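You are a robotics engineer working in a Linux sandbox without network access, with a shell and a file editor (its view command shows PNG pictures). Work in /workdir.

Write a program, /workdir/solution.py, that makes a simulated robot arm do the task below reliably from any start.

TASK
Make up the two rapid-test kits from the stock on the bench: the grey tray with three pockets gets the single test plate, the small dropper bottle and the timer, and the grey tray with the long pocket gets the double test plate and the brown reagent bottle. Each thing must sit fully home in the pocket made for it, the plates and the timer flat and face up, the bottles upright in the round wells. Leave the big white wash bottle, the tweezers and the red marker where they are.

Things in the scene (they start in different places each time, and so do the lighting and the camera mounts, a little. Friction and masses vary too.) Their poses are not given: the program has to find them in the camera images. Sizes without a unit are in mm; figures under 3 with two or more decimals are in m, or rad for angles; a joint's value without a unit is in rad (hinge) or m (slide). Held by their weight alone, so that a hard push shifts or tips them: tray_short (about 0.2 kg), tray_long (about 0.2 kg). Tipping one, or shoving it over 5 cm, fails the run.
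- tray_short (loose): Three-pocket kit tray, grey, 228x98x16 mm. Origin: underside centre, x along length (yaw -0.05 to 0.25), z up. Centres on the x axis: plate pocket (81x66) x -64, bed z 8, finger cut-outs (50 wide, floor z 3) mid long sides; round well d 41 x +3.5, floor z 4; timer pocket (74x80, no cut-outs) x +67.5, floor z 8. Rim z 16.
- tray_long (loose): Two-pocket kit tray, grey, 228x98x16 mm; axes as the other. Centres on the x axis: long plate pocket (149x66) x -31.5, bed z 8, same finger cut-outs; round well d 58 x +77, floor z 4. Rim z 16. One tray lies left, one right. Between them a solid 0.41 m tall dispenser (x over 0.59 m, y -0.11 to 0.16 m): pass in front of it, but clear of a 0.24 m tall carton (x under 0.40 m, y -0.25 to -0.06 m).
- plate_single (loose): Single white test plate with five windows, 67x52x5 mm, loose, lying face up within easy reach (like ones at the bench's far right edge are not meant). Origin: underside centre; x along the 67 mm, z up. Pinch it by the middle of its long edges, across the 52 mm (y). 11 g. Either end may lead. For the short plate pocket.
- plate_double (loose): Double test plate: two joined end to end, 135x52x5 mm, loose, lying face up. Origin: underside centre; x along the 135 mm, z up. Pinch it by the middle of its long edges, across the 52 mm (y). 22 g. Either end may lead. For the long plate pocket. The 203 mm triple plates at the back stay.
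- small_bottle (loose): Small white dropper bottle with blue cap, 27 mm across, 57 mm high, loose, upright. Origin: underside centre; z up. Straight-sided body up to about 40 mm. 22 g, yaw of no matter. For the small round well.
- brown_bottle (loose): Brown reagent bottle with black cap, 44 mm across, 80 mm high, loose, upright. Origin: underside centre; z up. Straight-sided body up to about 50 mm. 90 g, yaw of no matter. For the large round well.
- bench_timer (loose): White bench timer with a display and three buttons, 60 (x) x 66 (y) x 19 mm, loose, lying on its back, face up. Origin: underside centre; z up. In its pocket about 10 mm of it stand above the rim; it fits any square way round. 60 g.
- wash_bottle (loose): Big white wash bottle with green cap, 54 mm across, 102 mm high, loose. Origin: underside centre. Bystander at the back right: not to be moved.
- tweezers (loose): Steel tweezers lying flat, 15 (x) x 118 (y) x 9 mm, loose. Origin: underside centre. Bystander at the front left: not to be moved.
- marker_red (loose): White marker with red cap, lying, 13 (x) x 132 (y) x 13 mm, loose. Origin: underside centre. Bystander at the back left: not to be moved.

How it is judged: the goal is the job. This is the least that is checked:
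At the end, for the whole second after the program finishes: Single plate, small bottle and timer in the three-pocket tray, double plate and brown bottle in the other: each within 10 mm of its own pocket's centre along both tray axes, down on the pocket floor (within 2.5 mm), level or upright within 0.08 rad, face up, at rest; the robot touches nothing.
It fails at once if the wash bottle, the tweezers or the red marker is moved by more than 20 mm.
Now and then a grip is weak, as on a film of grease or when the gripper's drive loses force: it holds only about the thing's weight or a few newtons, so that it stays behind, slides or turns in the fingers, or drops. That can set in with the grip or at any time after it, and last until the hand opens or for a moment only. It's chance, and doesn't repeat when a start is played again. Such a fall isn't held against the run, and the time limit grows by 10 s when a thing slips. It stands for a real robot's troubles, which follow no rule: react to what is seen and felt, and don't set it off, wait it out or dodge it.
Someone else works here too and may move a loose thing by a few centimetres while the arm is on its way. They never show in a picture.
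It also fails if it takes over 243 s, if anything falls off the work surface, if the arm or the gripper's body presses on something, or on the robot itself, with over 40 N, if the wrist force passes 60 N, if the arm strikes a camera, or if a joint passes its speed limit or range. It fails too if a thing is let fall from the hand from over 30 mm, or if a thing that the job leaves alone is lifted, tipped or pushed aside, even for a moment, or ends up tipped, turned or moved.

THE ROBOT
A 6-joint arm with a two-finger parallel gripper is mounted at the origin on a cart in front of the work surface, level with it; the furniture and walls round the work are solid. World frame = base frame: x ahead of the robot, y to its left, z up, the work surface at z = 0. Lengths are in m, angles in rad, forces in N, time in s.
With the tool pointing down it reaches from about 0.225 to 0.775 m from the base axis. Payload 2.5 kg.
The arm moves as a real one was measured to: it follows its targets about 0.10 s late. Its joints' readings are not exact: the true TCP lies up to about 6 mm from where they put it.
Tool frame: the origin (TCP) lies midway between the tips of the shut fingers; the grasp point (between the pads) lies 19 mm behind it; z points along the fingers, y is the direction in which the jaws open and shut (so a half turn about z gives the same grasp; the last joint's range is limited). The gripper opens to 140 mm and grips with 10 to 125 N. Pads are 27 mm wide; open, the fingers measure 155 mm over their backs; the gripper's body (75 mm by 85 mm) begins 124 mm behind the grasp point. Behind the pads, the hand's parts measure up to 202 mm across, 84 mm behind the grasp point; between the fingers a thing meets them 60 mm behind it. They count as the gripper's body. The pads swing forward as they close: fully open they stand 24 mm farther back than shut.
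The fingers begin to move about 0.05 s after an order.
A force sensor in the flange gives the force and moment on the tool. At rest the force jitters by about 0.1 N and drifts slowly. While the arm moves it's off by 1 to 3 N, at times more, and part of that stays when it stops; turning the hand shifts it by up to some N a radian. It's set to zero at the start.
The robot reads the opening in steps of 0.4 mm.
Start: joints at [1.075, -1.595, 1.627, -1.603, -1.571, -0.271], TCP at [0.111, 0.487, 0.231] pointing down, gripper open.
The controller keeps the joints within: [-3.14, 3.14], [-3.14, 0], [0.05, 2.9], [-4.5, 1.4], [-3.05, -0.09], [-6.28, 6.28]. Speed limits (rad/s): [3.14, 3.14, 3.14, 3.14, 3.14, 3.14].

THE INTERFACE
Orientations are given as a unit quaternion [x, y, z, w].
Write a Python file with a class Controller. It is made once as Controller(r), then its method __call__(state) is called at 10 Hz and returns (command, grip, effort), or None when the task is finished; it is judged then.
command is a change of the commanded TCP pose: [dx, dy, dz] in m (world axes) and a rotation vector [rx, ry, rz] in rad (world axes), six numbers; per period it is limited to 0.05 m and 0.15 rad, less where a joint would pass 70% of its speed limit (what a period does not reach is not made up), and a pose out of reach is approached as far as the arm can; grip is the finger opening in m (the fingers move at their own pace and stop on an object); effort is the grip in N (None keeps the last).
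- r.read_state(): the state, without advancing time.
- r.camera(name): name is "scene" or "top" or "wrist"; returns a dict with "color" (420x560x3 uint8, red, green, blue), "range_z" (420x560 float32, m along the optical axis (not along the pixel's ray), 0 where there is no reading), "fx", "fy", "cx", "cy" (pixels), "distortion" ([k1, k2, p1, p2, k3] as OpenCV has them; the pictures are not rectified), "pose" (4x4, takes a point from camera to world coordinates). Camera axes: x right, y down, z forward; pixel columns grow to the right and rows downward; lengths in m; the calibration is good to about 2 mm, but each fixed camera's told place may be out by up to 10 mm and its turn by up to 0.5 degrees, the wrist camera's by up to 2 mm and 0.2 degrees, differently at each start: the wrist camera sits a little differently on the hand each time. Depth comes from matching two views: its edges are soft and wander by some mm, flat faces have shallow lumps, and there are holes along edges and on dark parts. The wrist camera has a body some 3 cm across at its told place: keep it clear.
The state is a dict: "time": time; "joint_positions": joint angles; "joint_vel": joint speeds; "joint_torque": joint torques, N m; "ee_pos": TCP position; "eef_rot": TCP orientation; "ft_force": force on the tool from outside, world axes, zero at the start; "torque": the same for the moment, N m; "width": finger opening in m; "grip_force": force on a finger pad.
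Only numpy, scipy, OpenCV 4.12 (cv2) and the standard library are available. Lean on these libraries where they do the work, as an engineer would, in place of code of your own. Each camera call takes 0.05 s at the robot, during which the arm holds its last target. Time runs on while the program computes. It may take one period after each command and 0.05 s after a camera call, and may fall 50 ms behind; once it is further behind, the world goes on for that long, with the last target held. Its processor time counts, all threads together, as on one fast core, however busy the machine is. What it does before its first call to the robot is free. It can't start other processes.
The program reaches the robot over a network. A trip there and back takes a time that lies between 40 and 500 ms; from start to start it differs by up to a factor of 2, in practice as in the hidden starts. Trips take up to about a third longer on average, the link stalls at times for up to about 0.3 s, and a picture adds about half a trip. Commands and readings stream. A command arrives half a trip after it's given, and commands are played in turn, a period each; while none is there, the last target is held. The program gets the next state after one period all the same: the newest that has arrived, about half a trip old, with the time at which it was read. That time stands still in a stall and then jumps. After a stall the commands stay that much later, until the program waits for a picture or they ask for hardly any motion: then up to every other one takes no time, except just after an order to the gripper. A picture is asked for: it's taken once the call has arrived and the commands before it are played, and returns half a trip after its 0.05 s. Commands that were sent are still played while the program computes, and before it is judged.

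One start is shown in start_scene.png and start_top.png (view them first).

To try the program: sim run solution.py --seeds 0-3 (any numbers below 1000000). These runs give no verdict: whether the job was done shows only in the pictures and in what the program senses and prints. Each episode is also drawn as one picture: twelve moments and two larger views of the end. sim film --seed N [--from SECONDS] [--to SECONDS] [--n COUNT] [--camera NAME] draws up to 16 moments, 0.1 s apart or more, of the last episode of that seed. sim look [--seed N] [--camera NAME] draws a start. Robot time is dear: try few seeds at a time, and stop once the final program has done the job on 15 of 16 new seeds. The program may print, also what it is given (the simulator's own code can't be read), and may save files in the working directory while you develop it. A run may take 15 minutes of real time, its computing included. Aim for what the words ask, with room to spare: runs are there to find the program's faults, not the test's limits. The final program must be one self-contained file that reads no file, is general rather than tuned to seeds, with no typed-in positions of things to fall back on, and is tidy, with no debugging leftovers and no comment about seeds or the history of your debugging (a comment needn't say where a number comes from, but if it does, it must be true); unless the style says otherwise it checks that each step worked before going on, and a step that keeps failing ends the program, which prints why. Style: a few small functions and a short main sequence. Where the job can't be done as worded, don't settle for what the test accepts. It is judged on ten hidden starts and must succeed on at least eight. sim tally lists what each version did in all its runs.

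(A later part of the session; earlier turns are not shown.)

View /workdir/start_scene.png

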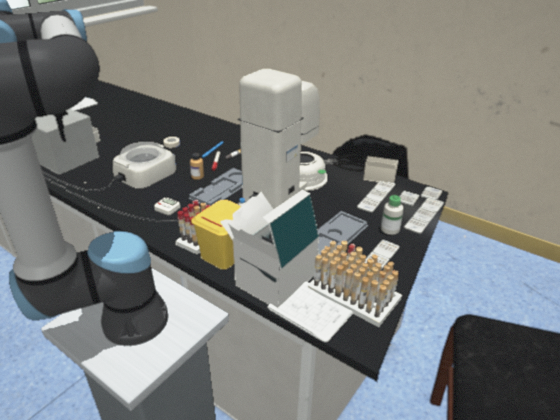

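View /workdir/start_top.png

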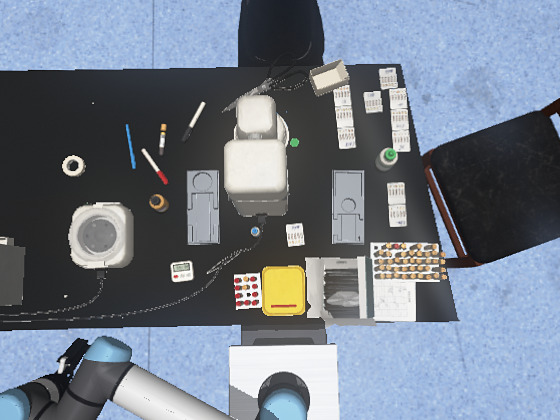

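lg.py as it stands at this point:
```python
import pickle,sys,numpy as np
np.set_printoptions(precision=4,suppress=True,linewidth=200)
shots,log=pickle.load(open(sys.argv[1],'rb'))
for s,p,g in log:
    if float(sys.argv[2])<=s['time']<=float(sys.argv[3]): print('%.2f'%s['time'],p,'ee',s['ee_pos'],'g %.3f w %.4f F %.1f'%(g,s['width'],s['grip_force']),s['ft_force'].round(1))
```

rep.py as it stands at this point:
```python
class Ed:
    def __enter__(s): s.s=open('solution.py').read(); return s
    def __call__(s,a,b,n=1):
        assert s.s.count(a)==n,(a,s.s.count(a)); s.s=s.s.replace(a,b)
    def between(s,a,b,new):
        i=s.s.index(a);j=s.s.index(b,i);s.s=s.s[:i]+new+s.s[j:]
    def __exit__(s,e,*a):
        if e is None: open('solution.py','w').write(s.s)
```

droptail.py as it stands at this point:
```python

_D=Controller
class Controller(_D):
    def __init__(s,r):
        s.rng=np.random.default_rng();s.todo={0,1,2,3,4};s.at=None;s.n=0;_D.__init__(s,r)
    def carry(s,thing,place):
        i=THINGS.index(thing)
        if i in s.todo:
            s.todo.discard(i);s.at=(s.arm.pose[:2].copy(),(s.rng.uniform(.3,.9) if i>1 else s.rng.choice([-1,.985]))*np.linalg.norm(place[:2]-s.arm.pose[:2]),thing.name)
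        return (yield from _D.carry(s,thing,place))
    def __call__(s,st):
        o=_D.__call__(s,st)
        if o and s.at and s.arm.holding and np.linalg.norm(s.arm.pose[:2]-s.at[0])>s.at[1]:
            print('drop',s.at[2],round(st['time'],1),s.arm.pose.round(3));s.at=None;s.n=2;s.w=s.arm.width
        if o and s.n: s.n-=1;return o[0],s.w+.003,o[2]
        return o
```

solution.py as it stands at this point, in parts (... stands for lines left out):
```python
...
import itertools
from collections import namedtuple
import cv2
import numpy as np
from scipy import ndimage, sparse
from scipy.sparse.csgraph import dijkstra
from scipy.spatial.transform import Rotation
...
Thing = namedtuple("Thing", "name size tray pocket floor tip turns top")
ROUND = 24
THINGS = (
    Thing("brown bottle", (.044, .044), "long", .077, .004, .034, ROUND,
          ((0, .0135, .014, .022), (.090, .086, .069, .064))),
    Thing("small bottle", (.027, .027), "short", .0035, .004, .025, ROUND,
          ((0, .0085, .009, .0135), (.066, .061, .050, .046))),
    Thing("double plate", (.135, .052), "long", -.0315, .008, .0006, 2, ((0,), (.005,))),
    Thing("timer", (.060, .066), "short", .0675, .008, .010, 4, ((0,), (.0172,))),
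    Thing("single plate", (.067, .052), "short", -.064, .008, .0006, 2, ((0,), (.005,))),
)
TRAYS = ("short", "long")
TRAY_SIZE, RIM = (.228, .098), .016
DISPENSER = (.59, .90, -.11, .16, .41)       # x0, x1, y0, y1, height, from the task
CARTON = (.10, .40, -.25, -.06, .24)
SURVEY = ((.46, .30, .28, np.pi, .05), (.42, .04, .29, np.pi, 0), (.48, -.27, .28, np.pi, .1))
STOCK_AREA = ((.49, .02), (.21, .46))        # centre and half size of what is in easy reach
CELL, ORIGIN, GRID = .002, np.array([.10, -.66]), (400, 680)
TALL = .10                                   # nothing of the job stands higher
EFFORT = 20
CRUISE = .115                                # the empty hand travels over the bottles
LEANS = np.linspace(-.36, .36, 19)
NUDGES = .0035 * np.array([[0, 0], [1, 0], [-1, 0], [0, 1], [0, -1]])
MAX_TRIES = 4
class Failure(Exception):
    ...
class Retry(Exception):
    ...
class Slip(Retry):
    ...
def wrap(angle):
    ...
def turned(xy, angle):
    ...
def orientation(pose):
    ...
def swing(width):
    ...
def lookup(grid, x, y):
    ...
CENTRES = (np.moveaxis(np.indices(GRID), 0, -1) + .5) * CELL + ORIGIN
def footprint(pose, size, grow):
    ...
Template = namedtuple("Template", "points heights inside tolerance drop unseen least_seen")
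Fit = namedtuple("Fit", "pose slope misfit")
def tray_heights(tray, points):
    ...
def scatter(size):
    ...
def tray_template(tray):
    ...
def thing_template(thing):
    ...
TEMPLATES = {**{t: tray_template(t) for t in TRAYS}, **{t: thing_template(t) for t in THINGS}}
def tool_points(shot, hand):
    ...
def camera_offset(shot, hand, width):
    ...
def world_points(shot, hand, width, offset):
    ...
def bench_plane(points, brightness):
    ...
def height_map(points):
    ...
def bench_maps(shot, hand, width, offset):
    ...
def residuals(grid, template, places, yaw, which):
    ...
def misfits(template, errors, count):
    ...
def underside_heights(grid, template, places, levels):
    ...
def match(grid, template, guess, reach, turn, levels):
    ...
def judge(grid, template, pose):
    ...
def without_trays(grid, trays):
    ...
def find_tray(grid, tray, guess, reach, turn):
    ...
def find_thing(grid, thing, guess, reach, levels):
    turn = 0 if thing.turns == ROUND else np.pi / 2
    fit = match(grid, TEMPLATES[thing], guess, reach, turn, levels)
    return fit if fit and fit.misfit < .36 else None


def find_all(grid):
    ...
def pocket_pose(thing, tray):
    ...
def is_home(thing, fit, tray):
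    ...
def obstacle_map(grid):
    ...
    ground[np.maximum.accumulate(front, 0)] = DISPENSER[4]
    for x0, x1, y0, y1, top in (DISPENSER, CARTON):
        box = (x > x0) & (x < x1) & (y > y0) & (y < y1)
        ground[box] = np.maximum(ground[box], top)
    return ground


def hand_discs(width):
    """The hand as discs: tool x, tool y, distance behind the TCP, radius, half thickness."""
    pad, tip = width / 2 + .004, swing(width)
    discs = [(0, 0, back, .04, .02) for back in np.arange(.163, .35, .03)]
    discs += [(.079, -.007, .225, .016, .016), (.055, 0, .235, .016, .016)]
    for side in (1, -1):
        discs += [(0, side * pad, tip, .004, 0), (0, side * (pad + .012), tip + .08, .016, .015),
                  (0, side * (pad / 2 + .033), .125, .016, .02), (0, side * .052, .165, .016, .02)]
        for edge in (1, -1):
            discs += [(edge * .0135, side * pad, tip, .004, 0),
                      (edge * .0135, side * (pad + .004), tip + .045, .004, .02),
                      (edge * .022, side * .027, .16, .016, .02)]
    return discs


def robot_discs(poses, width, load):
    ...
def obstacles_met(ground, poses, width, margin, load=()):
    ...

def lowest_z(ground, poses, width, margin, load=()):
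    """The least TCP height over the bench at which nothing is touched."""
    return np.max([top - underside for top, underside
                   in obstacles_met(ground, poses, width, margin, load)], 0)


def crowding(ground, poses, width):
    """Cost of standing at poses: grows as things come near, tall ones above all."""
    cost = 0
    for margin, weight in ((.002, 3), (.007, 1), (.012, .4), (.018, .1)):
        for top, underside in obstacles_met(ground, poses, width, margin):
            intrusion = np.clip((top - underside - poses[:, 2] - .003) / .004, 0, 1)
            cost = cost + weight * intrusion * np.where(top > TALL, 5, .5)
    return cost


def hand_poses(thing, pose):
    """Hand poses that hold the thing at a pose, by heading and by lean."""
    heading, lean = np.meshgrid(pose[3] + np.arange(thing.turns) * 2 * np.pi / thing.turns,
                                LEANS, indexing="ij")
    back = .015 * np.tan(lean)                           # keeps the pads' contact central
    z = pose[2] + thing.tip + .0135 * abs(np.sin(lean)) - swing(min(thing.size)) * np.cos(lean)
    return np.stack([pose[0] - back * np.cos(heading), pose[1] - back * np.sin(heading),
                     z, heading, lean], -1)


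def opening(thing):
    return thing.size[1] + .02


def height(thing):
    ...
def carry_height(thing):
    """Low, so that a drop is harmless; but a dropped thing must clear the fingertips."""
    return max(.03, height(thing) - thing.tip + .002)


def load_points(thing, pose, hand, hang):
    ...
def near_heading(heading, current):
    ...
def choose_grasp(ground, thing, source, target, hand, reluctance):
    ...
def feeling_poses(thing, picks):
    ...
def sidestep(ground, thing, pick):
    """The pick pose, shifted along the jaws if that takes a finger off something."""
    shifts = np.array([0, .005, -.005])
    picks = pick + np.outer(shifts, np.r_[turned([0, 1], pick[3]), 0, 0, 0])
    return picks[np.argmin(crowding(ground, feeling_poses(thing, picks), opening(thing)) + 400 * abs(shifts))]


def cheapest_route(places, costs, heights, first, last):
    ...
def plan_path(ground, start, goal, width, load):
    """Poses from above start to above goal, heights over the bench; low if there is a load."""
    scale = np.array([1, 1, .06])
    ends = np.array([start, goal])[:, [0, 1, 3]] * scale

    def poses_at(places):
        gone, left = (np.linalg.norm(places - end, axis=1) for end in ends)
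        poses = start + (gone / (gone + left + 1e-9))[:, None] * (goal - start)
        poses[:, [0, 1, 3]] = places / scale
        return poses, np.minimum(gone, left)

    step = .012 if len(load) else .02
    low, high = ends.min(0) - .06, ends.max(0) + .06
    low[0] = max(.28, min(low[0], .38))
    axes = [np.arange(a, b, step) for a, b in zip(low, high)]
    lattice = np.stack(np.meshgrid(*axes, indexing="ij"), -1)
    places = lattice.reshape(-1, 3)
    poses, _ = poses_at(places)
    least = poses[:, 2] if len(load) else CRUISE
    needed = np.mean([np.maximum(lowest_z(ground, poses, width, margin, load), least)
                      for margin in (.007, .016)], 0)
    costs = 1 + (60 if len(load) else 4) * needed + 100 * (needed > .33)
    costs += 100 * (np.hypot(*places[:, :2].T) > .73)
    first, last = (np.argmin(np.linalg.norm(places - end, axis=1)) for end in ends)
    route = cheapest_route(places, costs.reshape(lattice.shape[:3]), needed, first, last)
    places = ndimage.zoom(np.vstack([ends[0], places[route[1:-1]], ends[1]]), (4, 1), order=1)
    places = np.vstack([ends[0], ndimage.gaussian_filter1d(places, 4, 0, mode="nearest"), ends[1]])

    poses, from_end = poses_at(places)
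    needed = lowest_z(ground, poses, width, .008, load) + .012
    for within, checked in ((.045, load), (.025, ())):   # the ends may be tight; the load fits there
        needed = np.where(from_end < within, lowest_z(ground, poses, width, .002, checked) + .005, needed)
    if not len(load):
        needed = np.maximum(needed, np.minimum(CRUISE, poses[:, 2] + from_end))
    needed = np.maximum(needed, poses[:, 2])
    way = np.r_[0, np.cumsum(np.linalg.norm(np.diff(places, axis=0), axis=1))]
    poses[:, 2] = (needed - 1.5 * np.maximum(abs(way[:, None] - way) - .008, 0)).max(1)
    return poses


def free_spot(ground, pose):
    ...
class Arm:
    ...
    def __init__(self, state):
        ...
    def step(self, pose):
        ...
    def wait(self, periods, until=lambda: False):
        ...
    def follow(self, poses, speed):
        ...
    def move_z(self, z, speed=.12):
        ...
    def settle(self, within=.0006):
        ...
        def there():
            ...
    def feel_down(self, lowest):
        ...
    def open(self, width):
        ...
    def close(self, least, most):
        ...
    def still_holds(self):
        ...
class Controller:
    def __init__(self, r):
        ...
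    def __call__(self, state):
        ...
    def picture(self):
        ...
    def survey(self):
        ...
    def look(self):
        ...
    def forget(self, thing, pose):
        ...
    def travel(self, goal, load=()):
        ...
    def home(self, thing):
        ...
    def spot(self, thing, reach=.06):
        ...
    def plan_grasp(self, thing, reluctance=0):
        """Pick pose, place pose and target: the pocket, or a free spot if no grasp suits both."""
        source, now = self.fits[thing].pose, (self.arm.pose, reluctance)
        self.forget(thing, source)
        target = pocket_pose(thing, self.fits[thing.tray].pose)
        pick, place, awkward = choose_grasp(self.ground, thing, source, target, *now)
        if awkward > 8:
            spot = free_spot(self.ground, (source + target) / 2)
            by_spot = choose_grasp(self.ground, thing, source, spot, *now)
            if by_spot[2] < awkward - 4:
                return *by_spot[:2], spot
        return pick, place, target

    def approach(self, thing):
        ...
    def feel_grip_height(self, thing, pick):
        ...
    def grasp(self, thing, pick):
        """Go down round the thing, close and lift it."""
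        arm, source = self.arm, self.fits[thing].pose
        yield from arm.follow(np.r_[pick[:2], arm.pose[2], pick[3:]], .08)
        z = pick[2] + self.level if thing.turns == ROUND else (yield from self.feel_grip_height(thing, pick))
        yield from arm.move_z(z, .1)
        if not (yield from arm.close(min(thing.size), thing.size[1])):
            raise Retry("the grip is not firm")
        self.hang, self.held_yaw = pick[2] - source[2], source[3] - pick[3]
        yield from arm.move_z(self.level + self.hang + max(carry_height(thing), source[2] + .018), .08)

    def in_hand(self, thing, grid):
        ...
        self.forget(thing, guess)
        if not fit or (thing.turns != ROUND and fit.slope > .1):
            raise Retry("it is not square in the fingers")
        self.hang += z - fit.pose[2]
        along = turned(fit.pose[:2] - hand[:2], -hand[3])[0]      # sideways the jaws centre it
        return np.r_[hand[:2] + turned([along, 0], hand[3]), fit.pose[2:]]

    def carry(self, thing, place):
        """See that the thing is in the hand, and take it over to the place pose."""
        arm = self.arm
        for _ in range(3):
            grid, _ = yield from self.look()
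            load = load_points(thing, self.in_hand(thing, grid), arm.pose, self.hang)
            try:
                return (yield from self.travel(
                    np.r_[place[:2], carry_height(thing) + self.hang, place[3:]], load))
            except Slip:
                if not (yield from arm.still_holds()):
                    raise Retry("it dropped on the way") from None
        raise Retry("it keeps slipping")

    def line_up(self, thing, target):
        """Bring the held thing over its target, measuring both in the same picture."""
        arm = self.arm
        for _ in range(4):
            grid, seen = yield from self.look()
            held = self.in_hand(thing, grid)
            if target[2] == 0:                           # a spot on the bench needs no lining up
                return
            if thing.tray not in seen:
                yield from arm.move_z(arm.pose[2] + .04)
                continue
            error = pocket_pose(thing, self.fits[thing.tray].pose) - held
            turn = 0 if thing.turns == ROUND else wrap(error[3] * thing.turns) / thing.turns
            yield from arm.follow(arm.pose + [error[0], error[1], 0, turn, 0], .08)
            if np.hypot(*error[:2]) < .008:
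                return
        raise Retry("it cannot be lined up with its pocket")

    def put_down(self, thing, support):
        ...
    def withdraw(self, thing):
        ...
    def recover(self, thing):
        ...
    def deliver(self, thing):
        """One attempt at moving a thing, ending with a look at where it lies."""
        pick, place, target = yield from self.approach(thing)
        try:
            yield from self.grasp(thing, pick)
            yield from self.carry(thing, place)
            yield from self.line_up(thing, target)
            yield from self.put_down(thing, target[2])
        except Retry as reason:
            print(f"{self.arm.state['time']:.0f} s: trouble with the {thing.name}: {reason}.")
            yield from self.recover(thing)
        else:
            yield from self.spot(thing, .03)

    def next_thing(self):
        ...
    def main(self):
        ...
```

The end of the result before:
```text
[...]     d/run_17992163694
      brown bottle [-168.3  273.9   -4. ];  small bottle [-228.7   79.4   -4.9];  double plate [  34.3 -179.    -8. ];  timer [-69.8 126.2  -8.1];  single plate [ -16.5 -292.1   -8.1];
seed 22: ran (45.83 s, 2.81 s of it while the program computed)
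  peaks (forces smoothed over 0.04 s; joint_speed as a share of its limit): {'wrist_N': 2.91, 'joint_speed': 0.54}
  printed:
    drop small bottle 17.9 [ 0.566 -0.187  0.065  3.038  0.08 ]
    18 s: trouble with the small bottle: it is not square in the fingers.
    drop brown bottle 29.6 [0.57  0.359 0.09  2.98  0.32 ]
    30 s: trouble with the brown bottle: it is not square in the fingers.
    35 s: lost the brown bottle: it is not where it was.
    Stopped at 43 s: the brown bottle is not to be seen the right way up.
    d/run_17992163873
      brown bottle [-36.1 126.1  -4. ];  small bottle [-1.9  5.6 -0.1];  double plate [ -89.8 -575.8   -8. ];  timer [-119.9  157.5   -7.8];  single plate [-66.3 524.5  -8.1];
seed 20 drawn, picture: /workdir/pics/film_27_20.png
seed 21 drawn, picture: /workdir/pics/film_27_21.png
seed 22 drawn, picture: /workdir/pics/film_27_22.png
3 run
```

```bash
cd /workdir; sim film --seed 22 --from 29.6 --to 31.1 --n 16 --camera wrist; sim film --seed 21 --from 14 --to 15.5 --n 16 --camera wrist;  python3 -c "
import cv2,numpy as np,glob,os
f=sorted(glob.glob('pics/part*'),key=os.path.getmtime)[-2:];cv2.imwrite('m.png',np.vstack([cv2.imread(x) for x in f]))"; python3 lg.py old/run_17992156201.pkl 18.5 21 | cut -c1-120;  python3 lg.py old/run_17992156201.pkl 63.5 66 | cut -c1-120
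```

View /workdir/m.png

```text
picture: /workdir/pics/part_2_22.png
picture: /workdir/pics/part_3_21.png
18.58 [0.4779 0.0805 0.0594 2.1944 0.28  ] ee [0.4779 0.0805 0.0607] g 0.000 w 0.0246 F 20.2 [5.1 0.3 1.6]
18.73 [0.4779 0.0805 0.059  2.1944 0.28  ] ee [0.4779 0.0805 0.0603] g 0.000 w 0.0246 F 20.2 [5.  0.1 1.7]
18.83 [0.4779 0.0805 0.0588 2.1944 0.28  ] ee [0.4779 0.0805 0.0601] g 0.000 w 0.0246 F 20.2 [4.9 0.2 1.4]
18.93 [0.4779 0.0805 0.0585 2.1944 0.28  ] ee [0.4779 0.0805 0.0598] g 0.000 w 0.0246 F 19.8 [4.8 0.2 1.7]
19.02 [0.4779 0.0805 0.0584 2.1944 0.28  ] ee [0.4779 0.0805 0.0597] g 0.000 w 0.0261 F 2.3 [4.8 0.1 1.8]
19.13 [0.4779 0.0805 0.0581 2.1944 0.28  ] ee [0.4779 0.0805 0.0594] g 0.000 w 0.0242 F 25.2 [ 4.7 -0.1  1.9]
19.20 [0.4779 0.0805 0.0579 2.1944 0.28  ] ee [0.4779 0.0805 0.0592] g 0.000 w 0.0242 F 25.2 [ 4.6 -0.   1.6]
19.30 [0.4779 0.0805 0.0576 2.1944 0.28  ] ee [0.4779 0.0805 0.0589] g 0.000 w 0.0242 F 25.2 [4.7 0.2 1.9]
19.41 [0.4779 0.0805 0.0573 2.1944 0.28  ] ee [0.4779 0.0805 0.0586] g 0.000 w 0.0242 F 25.2 [4.7 0.4 2.2]
19.52 [0.4779 0.0805 0.0571 2.1944 0.28  ] ee [0.4779 0.0805 0.0584] g 0.000 w 0.0242 F 25.2 [4.9 0.2 2. ]
19.61 [0.4779 0.0805 0.0569 2.1944 0.28  ] ee [0.4779 0.0805 0.0582] g 0.000 w 0.0242 F 25.2 [4.8 0.4 1.8]
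19.69 [0.4779 0.0805 0.0567 2.1944 0.28  ] ee [0.4779 0.0805 0.058 ] g 0.000 w 0.0242 F 25.2 [4.5 0.6 2. ]
19.76 [0.4779 0.0805 0.0565 2.1944 0.28  ] ee [0.4779 0.0805 0.0578] g 0.000 w 0.0242 F 25.2 [4.6 0.2 1.9]
19.90 [0.4779 0.0805 0.0561 2.1944 0.28  ] ee [0.4779 0.0805 0.0574] g 0.000 w 0.0242 F 25.2 [4.5 0.4 1.9]
20.04 [0.4779 0.0805 0.0558 2.1944 0.28  ] ee [0.4779 0.0805 0.0571] g 0.000 w 0.0242 F 25.2 [4.5 0.4 1.7]
20.12 [0.4779 0.0805 0.0556 2.1944 0.28  ] ee [0.4779 0.0805 0.0569] g 0.000 w 0.0242 F 25.2 [4.5 0.3 1.8]
20.21 [0.4779 0.0805 0.0555 2.1944 0.28  ] ee [0.4779 0.0805 0.0568] g 0.000 w 0.0242 F 25.2 [4.7 0.4 1.6]
20.32 [0.4779 0.0805 0.0553 2.1944 0.28  ] ee [0.4779 0.0805 0.0566] g 0.000 w 0.0242 F 25.2 [4.5 0.1 1.9]
20.43 [0.4779 0.0805 0.0549 2.1944 0.28  ] ee [0.4779 0.0805 0.0562] g 0.000 w 0.0242 F 25.2 [ 4.4 -0.1  1.8]
20.52 [0.4779 0.0805 0.0546 2.1944 0.28  ] ee [0.4779 0.0805 0.0559] g 0.000 w 0.0242 F 25.2 [ 4.4 -0.2  1.7]
20.52 [0.4779 0.0805 0.0546 2.1944 0.28  ] ee [0.4779 0.0805 0.0559] g 0.000 w 0.0242 F 25.2 [ 4.4 -0.2  1.7]
20.52 [0.4779 0.0805 0.0546 2.1944 0.28  ] ee [0.4779 0.0805 0.0559] g 0.000 w 0.0242 F 25.2 [ 4.4 -0.2  1.7]
20.81 [0.4779 0.0805 0.0541 2.1944 0.28  ] ee [0.4779 0.0805 0.0553] g 0.000 w 0.0242 F 25.2 [4.6 0.2 1.7]
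20.93 [0.4779 0.0805 0.0539 2.1944 0.28  ] ee [0.4779 0.0805 0.0552] g 0.000 w 0.0242 F 25.2 [4.5 0.2 1.9]
63.54 [0.4814 0.0786 0.0326 2.1944 0.36  ] ee [0.4815 0.0785 0.0256] g 0.000 w 0.0246 F 20.5 [ 4.3 -0.1  4.1]
63.71 [0.4814 0.0786 0.0397 2.1944 0.36  ] ee [0.4815 0.0786 0.0255] g 0.000 w 0.0246 F 19.7 [ 4.7 -0.3  3.7]
63.81 [0.4814 0.0786 0.0468 2.1944 0.36  ] ee [0.4814 0.0786 0.0255] g 0.000 w 0.0257 F 4.5 [4.8 0.1 2.6]
63.90 [0.4814 0.0786 0.0539 2.1944 0.36  ] ee [0.4813 0.0786 0.0256] g 0.000 w 0.0257 F 3.6 [ 4.7 -0.2  1.9]
63.98 [0.4814 0.0786 0.061  2.1944 0.36  ] ee [0.4813 0.0786 0.0268] g 0.000 w 0.0257 F 3.6 [4.8 0.4 1.5]
64.11 [0.4814 0.0786 0.0658 2.1944 0.36  ] ee [0.4813 0.0786 0.0321] g 0.000 w 0.0257 F 3.6 [4.9 0.3 1. ]
64.20 [0.4814 0.0786 0.0682 2.1944 0.36  ] ee [0.4814 0.0786 0.0381] g 0.000 w 0.0257 F 3.6 [4.8 0.8 1.8]
64.29 [0.4814 0.0786 0.0682 2.1944 0.36  ] ee [0.4814 0.0786 0.0446] g 0.000 w 0.0257 F 3.6 [4.5 0.4 1.1]
64.37 [0.4814 0.0786 0.0682 2.1944 0.36  ] ee [0.4814 0.0786 0.0499] g 0.000 w 0.0257 F 3.6 [ 4.9 -0.   1.3]
64.52 [0.4814 0.0786 0.0682 2.1944 0.36  ] ee [0.4815 0.0786 0.0603] g 0.000 w 0.0257 F 3.6 [5.4 0.6 1.8]
64.59 [0.4814 0.0786 0.0682 2.1944 0.36  ] ee [0.4815 0.0786 0.0642] g 0.000 w 0.0257 F 3.6 [4.7 0.5 2.3]
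65.23 [0.4814 0.0786 0.0682 2.1944 0.36  ] ee [0.4814 0.0786 0.0681] g 0.000 w 0.0257 F 3.6 [5.  0.6 1.7]
65.35 [0.4814 0.0786 0.0682 2.1944 0.36  ] ee [0.4814 0.0786 0.0681] g 0.000 w 0.0257 F 3.6 [5.1 0.5 1.7]
65.46 [0.4814 0.0786 0.0677 2.1944 0.36  ] ee [0.4814 0.0786 0.0681] g 0.000 w 0.0257 F 3.6 [5.  0.5 1.7]
65.57 [0.4814 0.0786 0.0672 2.1944 0.36  ] ee [0.4814 0.0786 0.0681] g 0.000 w 0.0257 F 3.6 [5.1 0.2 1.7]
65.66 [0.4814 0.0786 0.0668 2.1944 0.36  ] ee [0.4814 0.0786 0.0681] g 0.000 w 0.0257 F 3.6 [5.  0.6 1.8]
65.71 [0.4814 0.0786 0.0668 2.1944 0.36  ] ee [0.4814 0.0786 0.0681] g 0.000 w 0.0257 F 3.6 [4.9 0.5 1.8]
65.83 [0.4814 0.0786 0.0667 2.1944 0.36  ] ee [0.4814 0.0786 0.068 ] g 0.000 w 0.0257 F 3.6 [5.  0.5 1.8]
65.93 [0.4814 0.0786 0.0663 2.1944 0.36  ] ee [0.4814 0.0786 0.0676] g 0.000 w 0.0257 F 3.6 [4.8 0.4 1.9]
```

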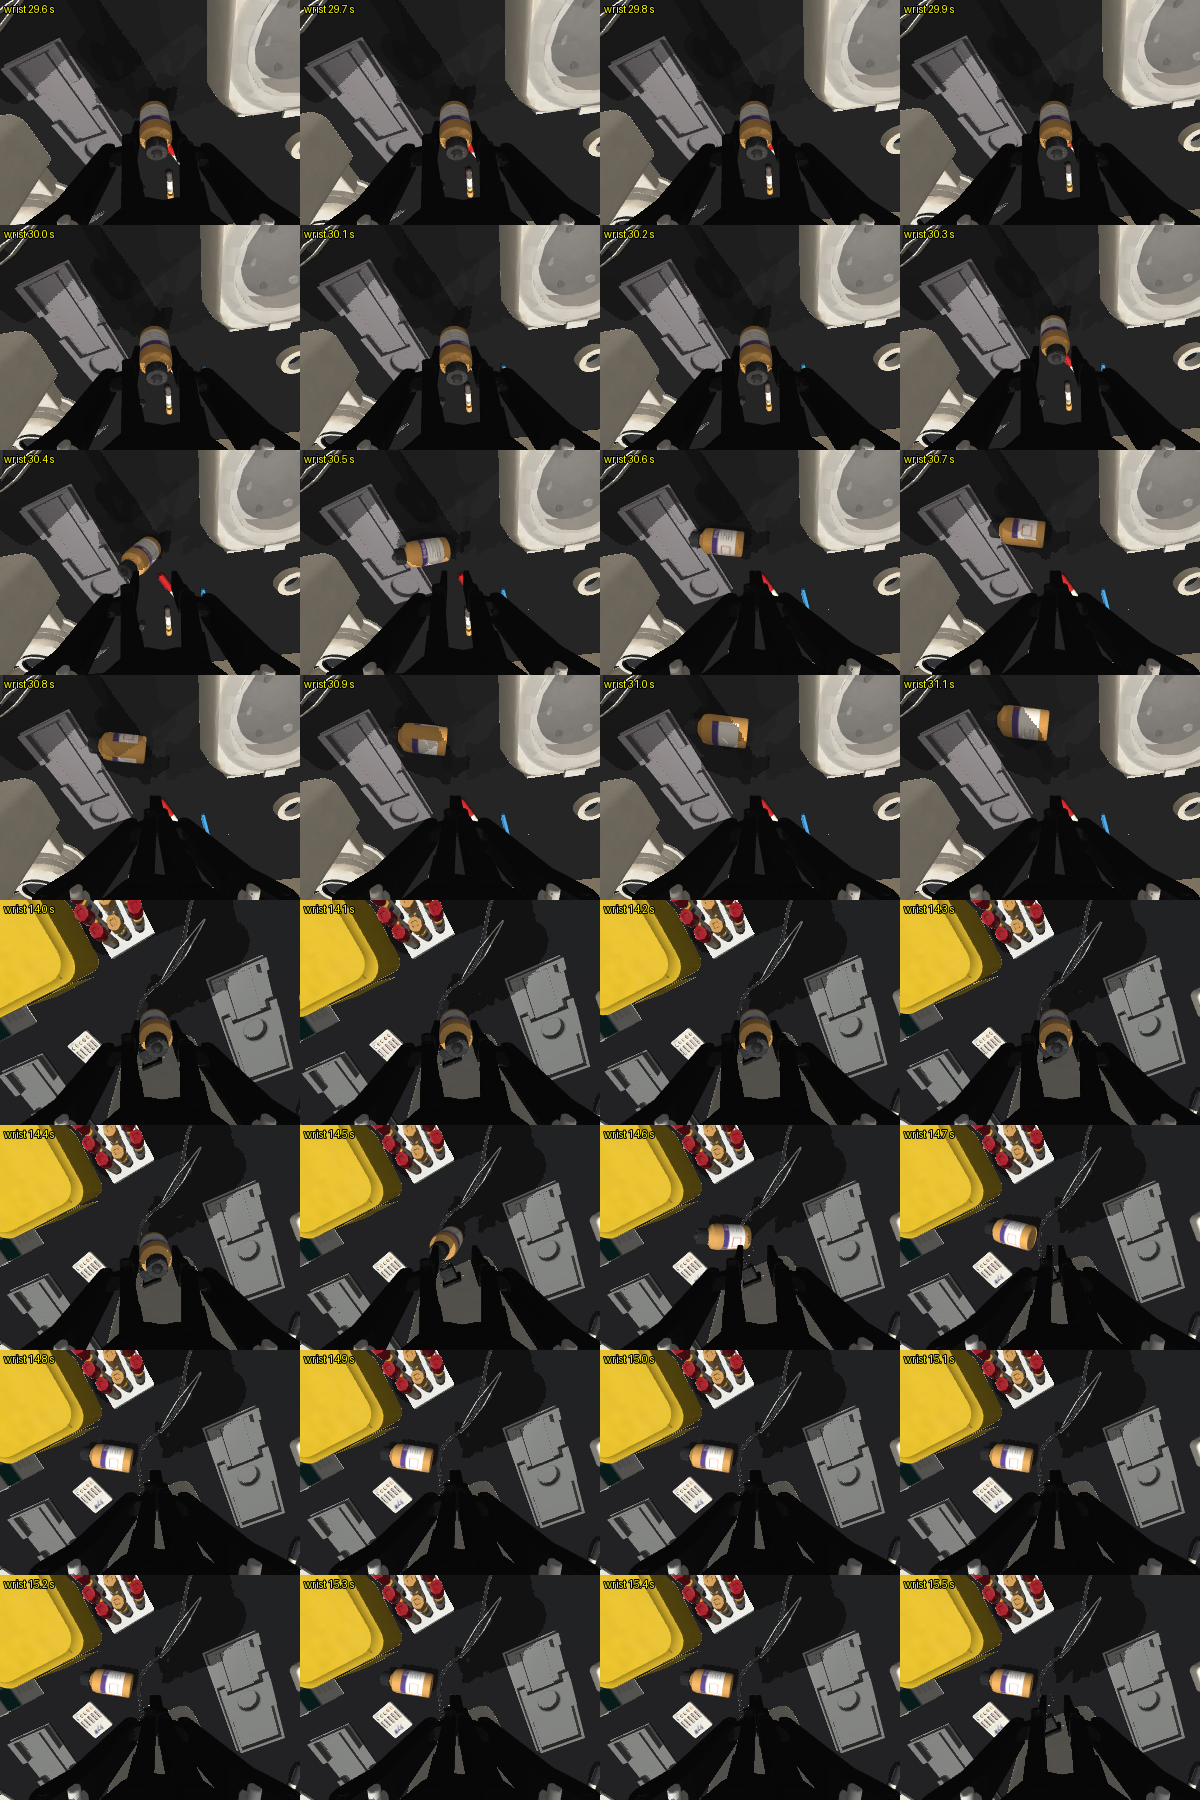

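```bash
cd /workdir; mv d/run_* old/; python3 - <<'E'
from rep import Ed
with Ed() as r:
    r('''    """Low, so that a drop is harmless; but a dropped thing must clear the fingertips."""
    return max(.03, height(thing) - thing.tip + .002)''','''    """Low, so that a drop does little harm; bottles get room to slide a little."""
    return .04 if thing.turns == ROUND else .03''')
    r('''"""Go down round the thing, close and lift it."""''','''"""Go down round the thing, close, lift it a little and check that the grip holds."""''')
    r('''        yield from arm.move_z(self.level + self.hang + max(carry_height(thing), source[2] + .018), .08)
''','''        yield from arm.move_z(z + .012, .06)
        grid, _ = yield from self.look()
        held = self.in_hand(thing, grid)
        yield from arm.wait(1)
        if held[2] < source[2] + .008 or arm.state["grip_force"] < .5 * EFFORT:
            raise Retry("the grip is weak")
        return held
''')
    r.between("    def carry(","    def line_up(",'''    def carry(self, thing, held, place):
        """Take the thing over to the place pose; after a slip, see how it now sits and go on."""
        arm = self.arm
        for _ in range(3):
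            goal = np.r_[place[:2], carry_height(thing) + self.hang, place[3:]]
            try:
                return (yield from self.travel(goal, load_points(thing, held, arm.pose, self.hang)))
            except Slip:
                if not (yield from arm.still_holds()):
                    raise Retry("it dropped on the way") from None
            grid, _ = yield from self.look()
            held = self.in_hand(thing, grid)
        raise Retry("it keeps slipping")

''')
    r("""            yield from self.grasp(thing, pick)
            yield from self.carry(thing, place)""","""            held = yield from self.grasp(thing, pick)
            yield from self.carry(thing, held, place)""")
    r("""    least = poses[:, 2] if len(load) else CRUISE
""","""    least = goal[2] if len(load) else CRUISE
""")
    r("""    if not len(load):
        needed = np.maximum(needed, np.minimum(CRUISE, poses[:, 2] + from_end))
    needed = np.maximum(needed, poses[:, 2])
""","""    if not len(load):
        least = np.clip(CRUISE, poses[:, 2], poses[:, 2] + from_end)
    needed = np.maximum(needed, least)
""")
s=open('droptail.py').read()
s=s.replace("{0,1,2,3,4}","{2,3,4}").replace("thing,place","thing,held,place")
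open('droptail.py','w').write(s)
E
cat solution.py devtail.py droptail.py > drop.py; sim run drop.py --seeds 20-22
```

```text
seed 20: stopped at 103.86 s: the arm or the gripper's body pressed on something with over 40 N (gripper body on sharps_box_c1) (103.86 s, 4.22 s of it while the program computed)
  peaks (forces smoothed over 0.04 s; joint_speed as a share of its limit): {'wrist_N': 39.97, 'joint_speed': 0.54}; upsets: ['plate_single was moved 26 mm at 9.6 s']
  printed:
    drop double plate 67.7 [0.44  0.043 0.082 2.144 0.   ]
    69 s: trouble with the double plate: it dropped on the way.
    72 s: lost the double plate: it is not where it was.
    99 s: trouble with the double plate: the grip is not firm.
seed 21: ran (111.6 s, 6.25 s of it while the program computed)
  peaks (forces smoothed over 0.04 s; joint_speed as a share of its limit): {'wrist_N': 16.74, 'joint_speed': 0.54}
  printed:
    drop timer 56.5 [0.632 0.278 0.037 3.328 0.32 ]
    57 s: trouble with the timer: it slipped in the fingers.
    67 s: trouble with the timer: the grip is not firm.
    75 s: trouble with the timer: the grip is not firm.
    78 s: lost the timer: it is not where it was.
    drop double plate 97.2 [ 0.536 -0.232  0.025  3.334  0.   ]
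    98 s: trouble with the double plate: it slipped in the fingers.
    101 s: lost the double plate: it is not where it was.
    Stopped at 109 s: the single plate is not to be seen the right way up.
    d/run_17992165597
      brown bottle [-1.2  4.  -0.1];  small bottle [-0.2  0.7 -0.9];  double plate [-0.  2. -8.];  timer [-4.9 68.   2.7];  single plate [ -14.3 -292.5   -8.1];
seed 22: ran (109.71 s, 4.0 s of it while the program computed)
  peaks (forces smoothed over 0.04 s; joint_speed as a share of its limit): {'wrist_N': 22.78, 'joint_speed': 0.54}
  printed:
    drop single plate 66.4 [ 0.441  0.055  0.038  3.592 -0.08 ]
    68 s: trouble with the single plate: it dropped on the way.
    drop timer 82.2 [ 0.561 -0.154  0.091  1.601 -0.36 ]
    84 s: trouble with the timer: it dropped on the way.
    93 s: trouble with the timer: the fingers landed on something.
    100 s: trouble with the timer: the fingers landed on something.
    106 s: trouble with the timer: the fingers landed on something.
    Stopped at 107 s: the timer is not home after 4 tries.
    d/run_17992165539
      brown bottle [0.9 1.  0.4];  small bottle [-2.3 -1.3 -0.3];  double plate [ -84.6 -579.    -8. ];  timer [-62.   93.3  -7.9];  single plate [-23.7 266.7  -7.9];
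seed 20 drawn, picture: /workdir/pics/film_30_20.png
seed 21 drawn, picture: /workdir/pics/film_30_21.png
seed 22 drawn, picture: /workdir/pics/film_30_22.png
3 run
```

```bash
cd /workdir; python3 -c "
import cv2,numpy as np
cv2.imwrite('m.png',np.vstack([cv2.imread(f'pics/film_30_{s}.png')[675:] for s in (20,21,22)]))"; sed -n '/approach timer/,$p' d/run_17992165597.txt | grep -v "> look" | cut -c1-120; sed -n '/approach timer/,$p' d/run_17992165539.txt | grep -v "> look" | cut -c1-120 | head -40
```

View /workdir/m.png

```text
45.3 > approach timer
45.3 > travel [0.5743 0.3674 0.0399 3.2776 0.32  ]
47.6 > spot timer
47.9   tray short [ 0.5701  0.2365  0.0001 -0.0095] 0.21
47.9   seen [0.5721 0.3634 0.0004 0.118 ] 0.01 0.10
47.9 > grasp timer [0.577  0.364  0.0117 3.2596 0.32  ]
54.7   tray short [ 0.5701  0.2365  0.0001 -0.004 ] 0.22
54.7   in hand [ 4.4  0.  -0.4]
55.4   width 0.0597 touch -0.0006824861933932645 level -0.0037
55.4 > carry timer [0.5726 0.3635 0.012  0.118 ] [0.6426 0.2358 0.0193 3.1321 0.32  ]
55.4 > travel [0.6426 0.2358 0.0409 3.1321 0.32  ] load
56.9 > line_up timer [ 0.6376  0.2358  0.008  -0.0095]
57.0 > recover timer
57.3 > withdraw timer
58.3 > spot timer 0.12
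58.6   tray short [ 0.5674  0.2365  0.0003 -0.004 ] 0.22
58.6   seen [0.6327 0.2891 0.0149 4.3707] 0.32 0.34
58.6 > approach timer
58.6 > travel [0.638  0.2872 0.0549 2.7999 0.36  ]
60.8 > spot timer
61.1   tray short [ 0.5687  0.2365  0.0003 -0.0095] 0.23
61.1   seen [0.6327 0.2884 0.0153 4.3346] 0.32 0.31
61.1 > grasp timer [0.638  0.2863 0.0271 2.7638 0.36  ]
66.7 > recover timer
66.7 > withdraw timer
67.6 > spot timer 0.12
68.0   tray short [ 0.5687  0.2365  0.0003 -0.0095] 0.22
68.0   seen [0.6354 0.2929 0.0139 4.2806] 0.28 0.33
68.0 > approach timer
68.0 > travel [0.6405 0.2905 0.0539 2.7098 0.36  ]
69.8 > spot timer
70.1   tray short [ 0.5694  0.2365  0.0003 -0.0095] 0.22
70.1   seen [0.6335 0.2949 0.0134 5.75  ] 0.29 0.31
70.1 > grasp timer [0.6383 0.292  0.0252 2.6085 0.36  ]
75.2 > recover timer
75.2 > withdraw timer
76.3 > spot timer 0.12
76.6   tray short [ 0.5694  0.2365  0.0003 -0.0095] 0.21
78.4   tray short [ 0.5694  0.2365  0.0003 -0.0095] 0.20
78.4 > survey
78.4 > travel [0.46   0.3    0.28   3.1416 0.05  ]
86.1    short [ 0.5688  0.2404  0.0002 -0.011 ] 0.00 0.22
86.1    long [ 0.5655 -0.1871  0.0002 -0.004 ] 0.00 0.25
86.1    brown bottle [ 0.6414 -0.1853  0.0039  0.1   ] 0.09 0.20
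86.1    small bottle [ 0.5721  0.2411  0.0031 -0.011 ] 0.15 0.16
86.1    double plate [ 0.568 -0.366 -0.     0.317] 0.00 0.11
86.1    timer [ 0.6321  0.3077  0.0107 -0.69  ] 0.24 0.29
86.1    single plate [ 0.4873 -0.0513 -0.0001  0.2799] 0.01 0.10
86.1 > approach double plate
86.1 > travel [ 0.568  -0.366   0.04    3.4586  0.    ]
89.3 > spot double plate
89.6   seen [ 0.566  -0.3687  0.0001  0.317 ] 0.00 0.07
89.6 > grasp double plate [ 0.566  -0.3687 -0.0014  3.4586  0.    ]
95.3   in hand [ 1.2  0.  -0.5]
95.8   width 0.0507 touch -0.0006231875850557494 level -0.0027
95.8 > carry double plate [ 0.5648 -0.3691  0.0119  0.317 ] [ 0.534  -0.1869  0.0064  3.1376  0.    ]
95.8 > travel [ 0.534  -0.1869  0.028   3.1376  0.    ] load
97.7 > line_up double plate [ 0.534  -0.1869  0.008  -0.004 ]
97.8 > recover double plate
98.1 > withdraw double plate
99.2 > spot double plate 0.12
99.5   tray long [ 0.5655 -0.1891  0.0002  0.003 ] 0.22
101.3   tray long [ 0.5655 -0.1891  0.0002 -0.0026] 0.22
101.3 > survey
101.3 > travel [ 0.48   -0.27    0.28    3.1416  0.1   ]
69.5 > approach timer
69.5 > travel [ 0.482  -0.038   0.0402  1.9343 -0.36  ]
72.8 > spot timer
73.1   seen [ 0.4833 -0.044   0.0002  0.2734] 0.01 0.10
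73.1 > grasp timer [ 0.4818 -0.0386  0.0121  1.8442 -0.36  ]
79.8   in hand [-5.   0.  -0.3]
80.6   width 0.0548 touch -0.0004756180700576035 level -0.0023
80.6 > carry timer [ 0.4831 -0.0434  0.012   0.2734] [ 0.6283 -0.1706  0.0199  1.7443 -0.36  ]
80.6 > travel [ 0.6283 -0.1706  0.0415  1.7443 -0.36  ] load
83.6 > recover timer
83.6 > withdraw timer
84.5 > spot timer 0.12
84.8   tray short [ 0.5635 -0.1905  0.0001  0.157 ] 0.19
84.8   seen [ 0.5563 -0.0972  0.0002  3.1417] 0.00 0.11
84.8 > approach timer
84.8 > travel [ 0.562  -0.0971  0.0402  0.0001 -0.36  ]
88.3 > spot timer
88.6   tray short [ 0.5635 -0.1912  0.0003  0.153 ] 0.28
88.6   seen [ 0.5563 -0.0959  0.0002  3.1057] 0.00 0.10
88.6 > grasp timer [ 0.5611 -0.101   0.0115 -0.0359 -0.32  ]
92.7 > recover timer
92.7 > withdraw timer
93.2 > spot timer 0.12
93.5   tray short [ 0.5635 -0.1913  0.0002  0.1515] 0.27
93.5   seen [ 0.5558 -0.095   0.0001 -0.0033] 0.00 0.10
93.5 > approach timer
93.5 > travel [ 0.5614 -0.095   0.0401 -0.0033 -0.36  ]
95.2 > spot timer
95.5   tray short [ 0.5642 -0.1913  0.0003  0.164 ] 0.29
95.5   seen [ 0.5565 -0.097   0.0002 -0.0033] 0.00 0.11
95.5 > grasp timer [ 0.5621 -0.102   0.012  -0.0033 -0.36  ]
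99.5 > recover timer
99.5 > withdraw timer
100.2 > spot timer 0.12
100.5   tray short [ 0.5636 -0.1914  0.0003  0.1625] 0.28
100.5   seen [ 0.5554 -0.0953  0.0001 -0.0179] 0.00 0.11
100.5 > approach timer
100.5 > travel [ 0.5604 -0.0954  0.0401 -0.0179 -0.32  ]
102.1 > spot timer
102.4   tray short [ 0.5643 -0.1915  0.0002  0.168 ] 0.28
```

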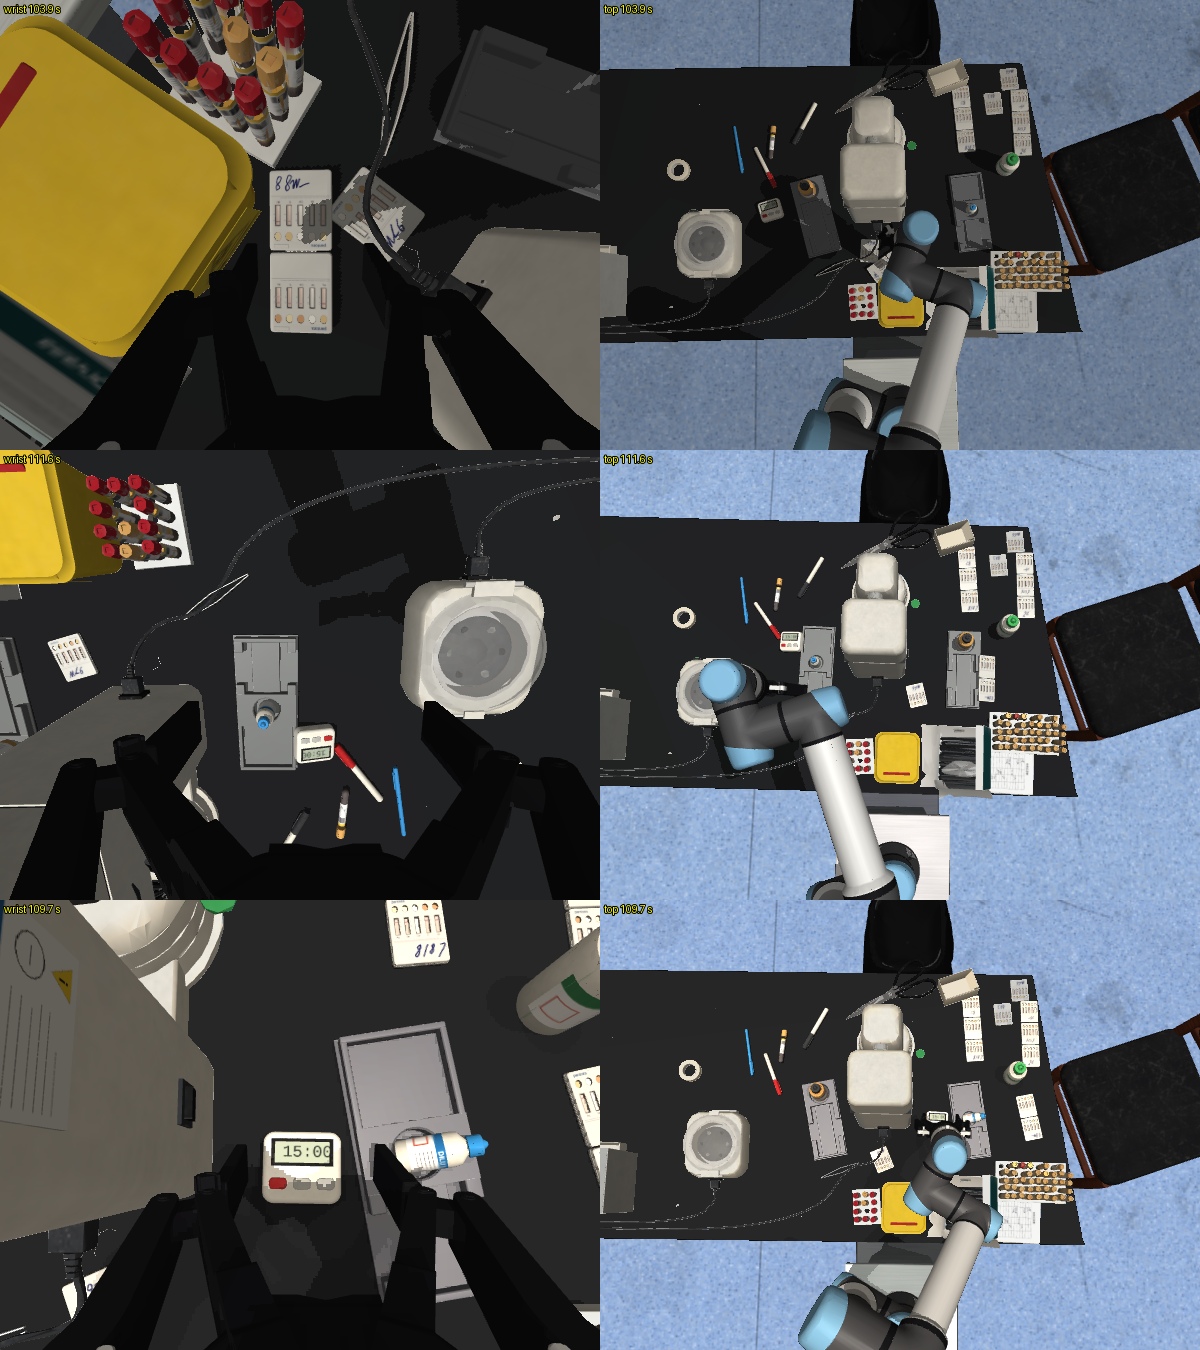

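```bash
cd /workdir; mv d/run_* old/; python3 - <<'E'
from rep import Ed
with Ed() as r:
    r("fit.misfit < .36","fit.misfit < .32")
    r("    return thing.size[1] + .02\n","    return min(thing.size) + .02\n")
    r('''def hand_discs(''','''def surely_solid(ground):
    """The tall obstacles, less the part of the dispenser that is seen ahead of its stated place."""
    only_seen = (ground > DISPENSER[4] - .001) & (CENTRES[..., 0] < DISPENSER[0])
    return np.where((ground > .075) & ~only_seen, ground, 0)


def hand_discs(''')
    r.between("def crowding(","def hand_poses(",'''def crowding(ground, poses, width):
    """Cost of standing at poses: grows as things come near, tall and solid ones above all."""
    cost = 0
    for grid, (margin, weight) in itertools.product(
            (ground, surely_solid(ground)), ((.002, 3), (.007, 1), (.012, .3), (.018, .05))):
        for top, underside in obstacles_met(grid, poses, width, margin):
            intrusion = np.clip((top - underside - poses[:, 2] - .003) / .004, 0, 1)
            cost = cost + weight * intrusion * np.where(top > TALL, 5, 1.5)
    return cost


''')
    r("+ 400 * abs(shifts)","+ 600 * abs(shifts)")
    r('''                return *by_spot[:2], spot
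        return pick, place, target
''','''                pick, place, target = *by_spot[:2], spot
        if lowest_z(surely_solid(self.ground), pick[None], opening(thing), -.003)[0] > pick[2] + .005:
            raise Failure(f"there is no room for the hand round the {thing.name}")
        return pick, place, target
''')
E
cat > off2.py <<'E'
exec(open('reg.py').read().split('for f in')[0])
import time
shots,log=pickle.load(open('old/run_17992162033.pkl','rb'));o=camera_offset(*shots[0][1:])
F=find_all(sv(shots[:3],o));gr=obstacle_map(np.fmax.reduce([bench_maps(c,p,w,o)[0] for T,c,p,w in shots[:3]]))
for t in THINGS: gr[footprint(F[t].pose,t.size,.008)&(gr<.1)]=0
tr=dict(L=np.array([.565,.232,0,0]),R=np.array([.555,-.19,0,.2]))
rng=np.random.default_rng(0)
slots=dict(L1=(.57,.365),L2=(.355,.31),C1=(.485,.08),C2=(.482,-.045))
for t in THINGS:
  for sn,xy in (slots.items() if t.name!='double plate' else [('R',(.56,-.36))]):
    for tn,tp in tr.items():
      out=[]
      for k in range(4 if sn[0]=='C' or t is THINGS[4] else 1):
        d=rng.uniform(-.01,.01,2)+(turned([.03,0],rng.uniform(0,7)) if k>1 else 0)
        src=np.r_[xy+d,0,rng.uniform(-.1,.35)];g=gr.copy();g[footprint(src,t.size,.005)&(g<.1)]=0
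        if t.tray=='short' and t.turns!=ROUND: g[footprint(pocket_pose(THINGS[1],tp),(.025,.025),0)]=.068
        t0=time.process_time()
        pick,place,aw=choose_grasp(g,t,src,pocket_pose(t,tp),np.array([0,0,0,np.pi,0]),0);t1=time.process_time()-t0
        s=surely_solid(g);cl=lambda G,p,w:max([-9]+[int(m*1000) for m in (-.003,.002,.007,.012,.018) if lowest_z(G,p[None],w,m)[0]<p[2]+.005])
        G2=np.where(g>.021,g,0)
        out.append('[%.1f>%.1f l%.2f a%.0f %d/%d %d/%d]'%(pick[3],place[3],pick[4],aw,cl(s,pick,opening(t)),cl(np.where(g>.1,g,0),pick,opening(t)),cl(s,place,opening(t)-.008),cl(G2,place,opening(t)-.008)))
      print(t.name[:6],sn,tn,*out,'%.2f'%t1)
E
python3 off2.py
```

```text
brown  L1 L [3.1>2.9 l0.36 a0 18/18 18/18] 0.24
brown  L1 R [3.5>4.1 l0.08 a0 18/18 18/18] 0.06
brown  L2 L [3.0>2.9 l0.36 a0 18/18 18/18] 0.06
brown  L2 R [3.3>4.1 l0.08 a0 18/18 18/18] 0.06
brown  C1 L [3.1>2.9 l0.36 a0 12/12 18/18] [2.8>2.9 l0.36 a2 18/18 18/18] [3.1>2.9 l0.36 a0 -9/-9 18/18] [3.2>2.9 l0.36 a0 18/18 18/18] 0.06
brown  C1 R [3.1>3.9 l0.12 a0 12/12 18/18] [3.0>3.9 l0.12 a0 12/12 18/18] [3.2>4.1 l0.08 a0 18/18 18/18] [3.2>3.6 l0.32 a0 -3/-9 18/18] 0.06
brown  C2 L [1.7>-0.3 l-0.36 a0 18/18 18/18] [1.9>-0.3 l-0.36 a0 18/18 18/18] [0.8>-0.3 l-0.36 a0 12/12 18/18] [4.1>2.9 l0.36 a0 18/18 18/18] 0.06
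brown  C2 R [4.3>4.4 l0.08 a0 18/18 18/18] [4.1>4.1 l0.08 a0 18/18 18/18] [4.1>4.1 l0.16 a0 18/18 18/18] [3.2>4.1 l0.08 a0 18/18 18/18] 0.06
small  L1 L [3.1>3.1 l0.08 a0 18/18 18/18] 0.06
small  L1 R [3.2>3.1 l0.00 a0 18/18 18/18] 0.06
small  L2 L [3.1>3.1 l0.08 a0 18/18 18/18] 0.06
small  L2 R [3.2>3.3 l0.00 a0 18/18 18/18] 0.06
small  C1 L [3.0>3.1 l0.24 a0 12/12 18/18] [3.1>3.1 l0.36 a0 12/12 18/18] [3.1>3.1 l0.28 a0 -9/-9 18/18] [2.1>2.1 l0.36 a0 2/-9 18/18] 0.06
small  C1 R [3.1>3.1 l0.16 a1 7/7 18/18] [3.1>3.6 l0.36 a0 7/7 18/18] [3.2>3.6 l0.32 a0 -9/-9 18/18] [2.4>2.3 l0.00 a0 18/18 18/18] 0.06
small  C2 L [2.8>3.1 l0.08 a0 18/18 18/18] [2.8>3.1 l0.08 a0 18/18 18/18] [4.1>3.4 l0.20 a0 18/18 18/18] [3.0>3.1 l0.08 a0 18/18 18/18] 0.06
small  C2 R [3.9>3.9 l0.04 a0 18/18 18/18] [2.9>2.8 l0.04 a0 18/18 18/18] [3.0>3.1 l-0.04 a0 18/18 18/18] [3.0>3.1 l0.04 a0 18/18 18/18] 0.06
double R L [3.5>3.1 l0.00 a0 18/18 18/18] 0.05
double R R [3.3>3.3 l0.00 a0 18/18 18/18] 0.05
timer L1 L [3.2>3.1 l0.32 a0 18/18 2/2] 0.05
timer L1 R [0.3>1.8 l-0.24 a0 18/18 18/2] 0.06
timer L2 L [3.0>3.1 l0.32 a0 18/18 2/2] 0.05
timer L2 R [3.3>1.8 l-0.24 a0 18/18 18/2] 0.05
timer C1 L [3.5>3.1 l0.32 a0 12/7 2/2] [3.1>3.1 l0.32 a0 18/18 2/2] [3.5>3.1 l0.28 a0 18/18 2/2] [3.4>3.1 l0.32 a0 7/7 2/2] 0.05
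timer C1 R [3.2>-1.4 l0.16 a0 12/7 18/2] [3.1>-1.4 l0.20 a0 12/7 18/2] [3.5>-1.4 l0.16 a-0 2/2 18/2] [3.2>-1.4 l0.32 a1 -9/-9 18/2] 0.05
timer C2 L [1.8>0.0 l-0.36 a0 12/12 2/2] [1.9>0.0 l-0.36 a0 12/12 2/2] [3.3>3.1 l0.24 a6 7/7 2/2] [0.2>0.0 l-0.24 a2 7/-9 2/2] 0.05
timer C2 R [1.9>1.8 l-0.36 a2 12/12 18/2] [1.6>1.8 l-0.24 a1 12/12 18/2] [3.3>1.8 l-0.20 a3 18/7 12/2] [0.2>-1.4 l0.04 a12 18/2 12/-3] 0.05
single L1 L [3.1>3.1 l-0.04 a0 18/18 18/18] [3.2>3.1 l0.20 a0 18/18 18/18] [3.4>3.1 l0.08 a0 18/18 18/18] [3.1>3.1 l0.20 a0 18/18 18/18] 0.05
single L1 R [3.3>0.2 l0.24 a0 18/18 18/18] [3.2>3.3 l-0.08 a1 12/12 18/18] [3.4>3.3 l-0.12 a0 18/18 18/18] [3.4>3.3 l-0.08 a0 18/18 18/18] 0.05
single L2 L [3.1>3.1 l0.00 a0 18/18 18/18] [3.3>3.1 l0.00 a0 18/18 18/18] [3.5>3.1 l0.00 a0 18/18 18/18] [3.2>3.1 l0.04 a0 18/18 18/18] 0.05
single L2 R [3.3>3.3 l-0.08 a0 18/18 18/18] [3.1>3.3 l-0.08 a0 18/18 18/18] [3.2>3.3 l-0.08 a0 18/18 18/18] [3.2>3.3 l-0.08 a0 18/18 18/18] 0.05
single C1 L [3.2>3.1 l0.12 a0 18/12 18/18] [3.4>3.1 l0.28 a0 18/18 18/18] [3.5>3.1 l0.36 a0 2/-9 18/18] [3.5>3.1 l0.36 a0 -3/-9 18/18] 0.05
single C1 R [3.5>0.2 l0.36 a0 7/7 12/12] [3.4>0.2 l0.32 a0 7/7 18/18] [3.1>0.2 l0.00 a0 18/18 18/18] [3.2>3.3 l-0.08 a0 18/12 18/18] 0.05
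single C2 L [-0.0>0.0 l-0.12 a0 18/7 18/18] [0.3>0.0 l-0.20 a0 12/2 18/18] [0.2>0.0 l-0.36 a0 -9/-9 18/18] [0.3>0.0 l-0.04 a0 12/2 18/18] 0.05
single C2 R [-0.0>0.2 l-0.12 a0 18/7 18/18] [0.1>0.2 l-0.16 a0 7/7 18/18] [3.2>3.3 l-0.08 a0 18/18 18/18] [0.1>0.2 l0.00 a0 18/12 18/18] 0.05
```

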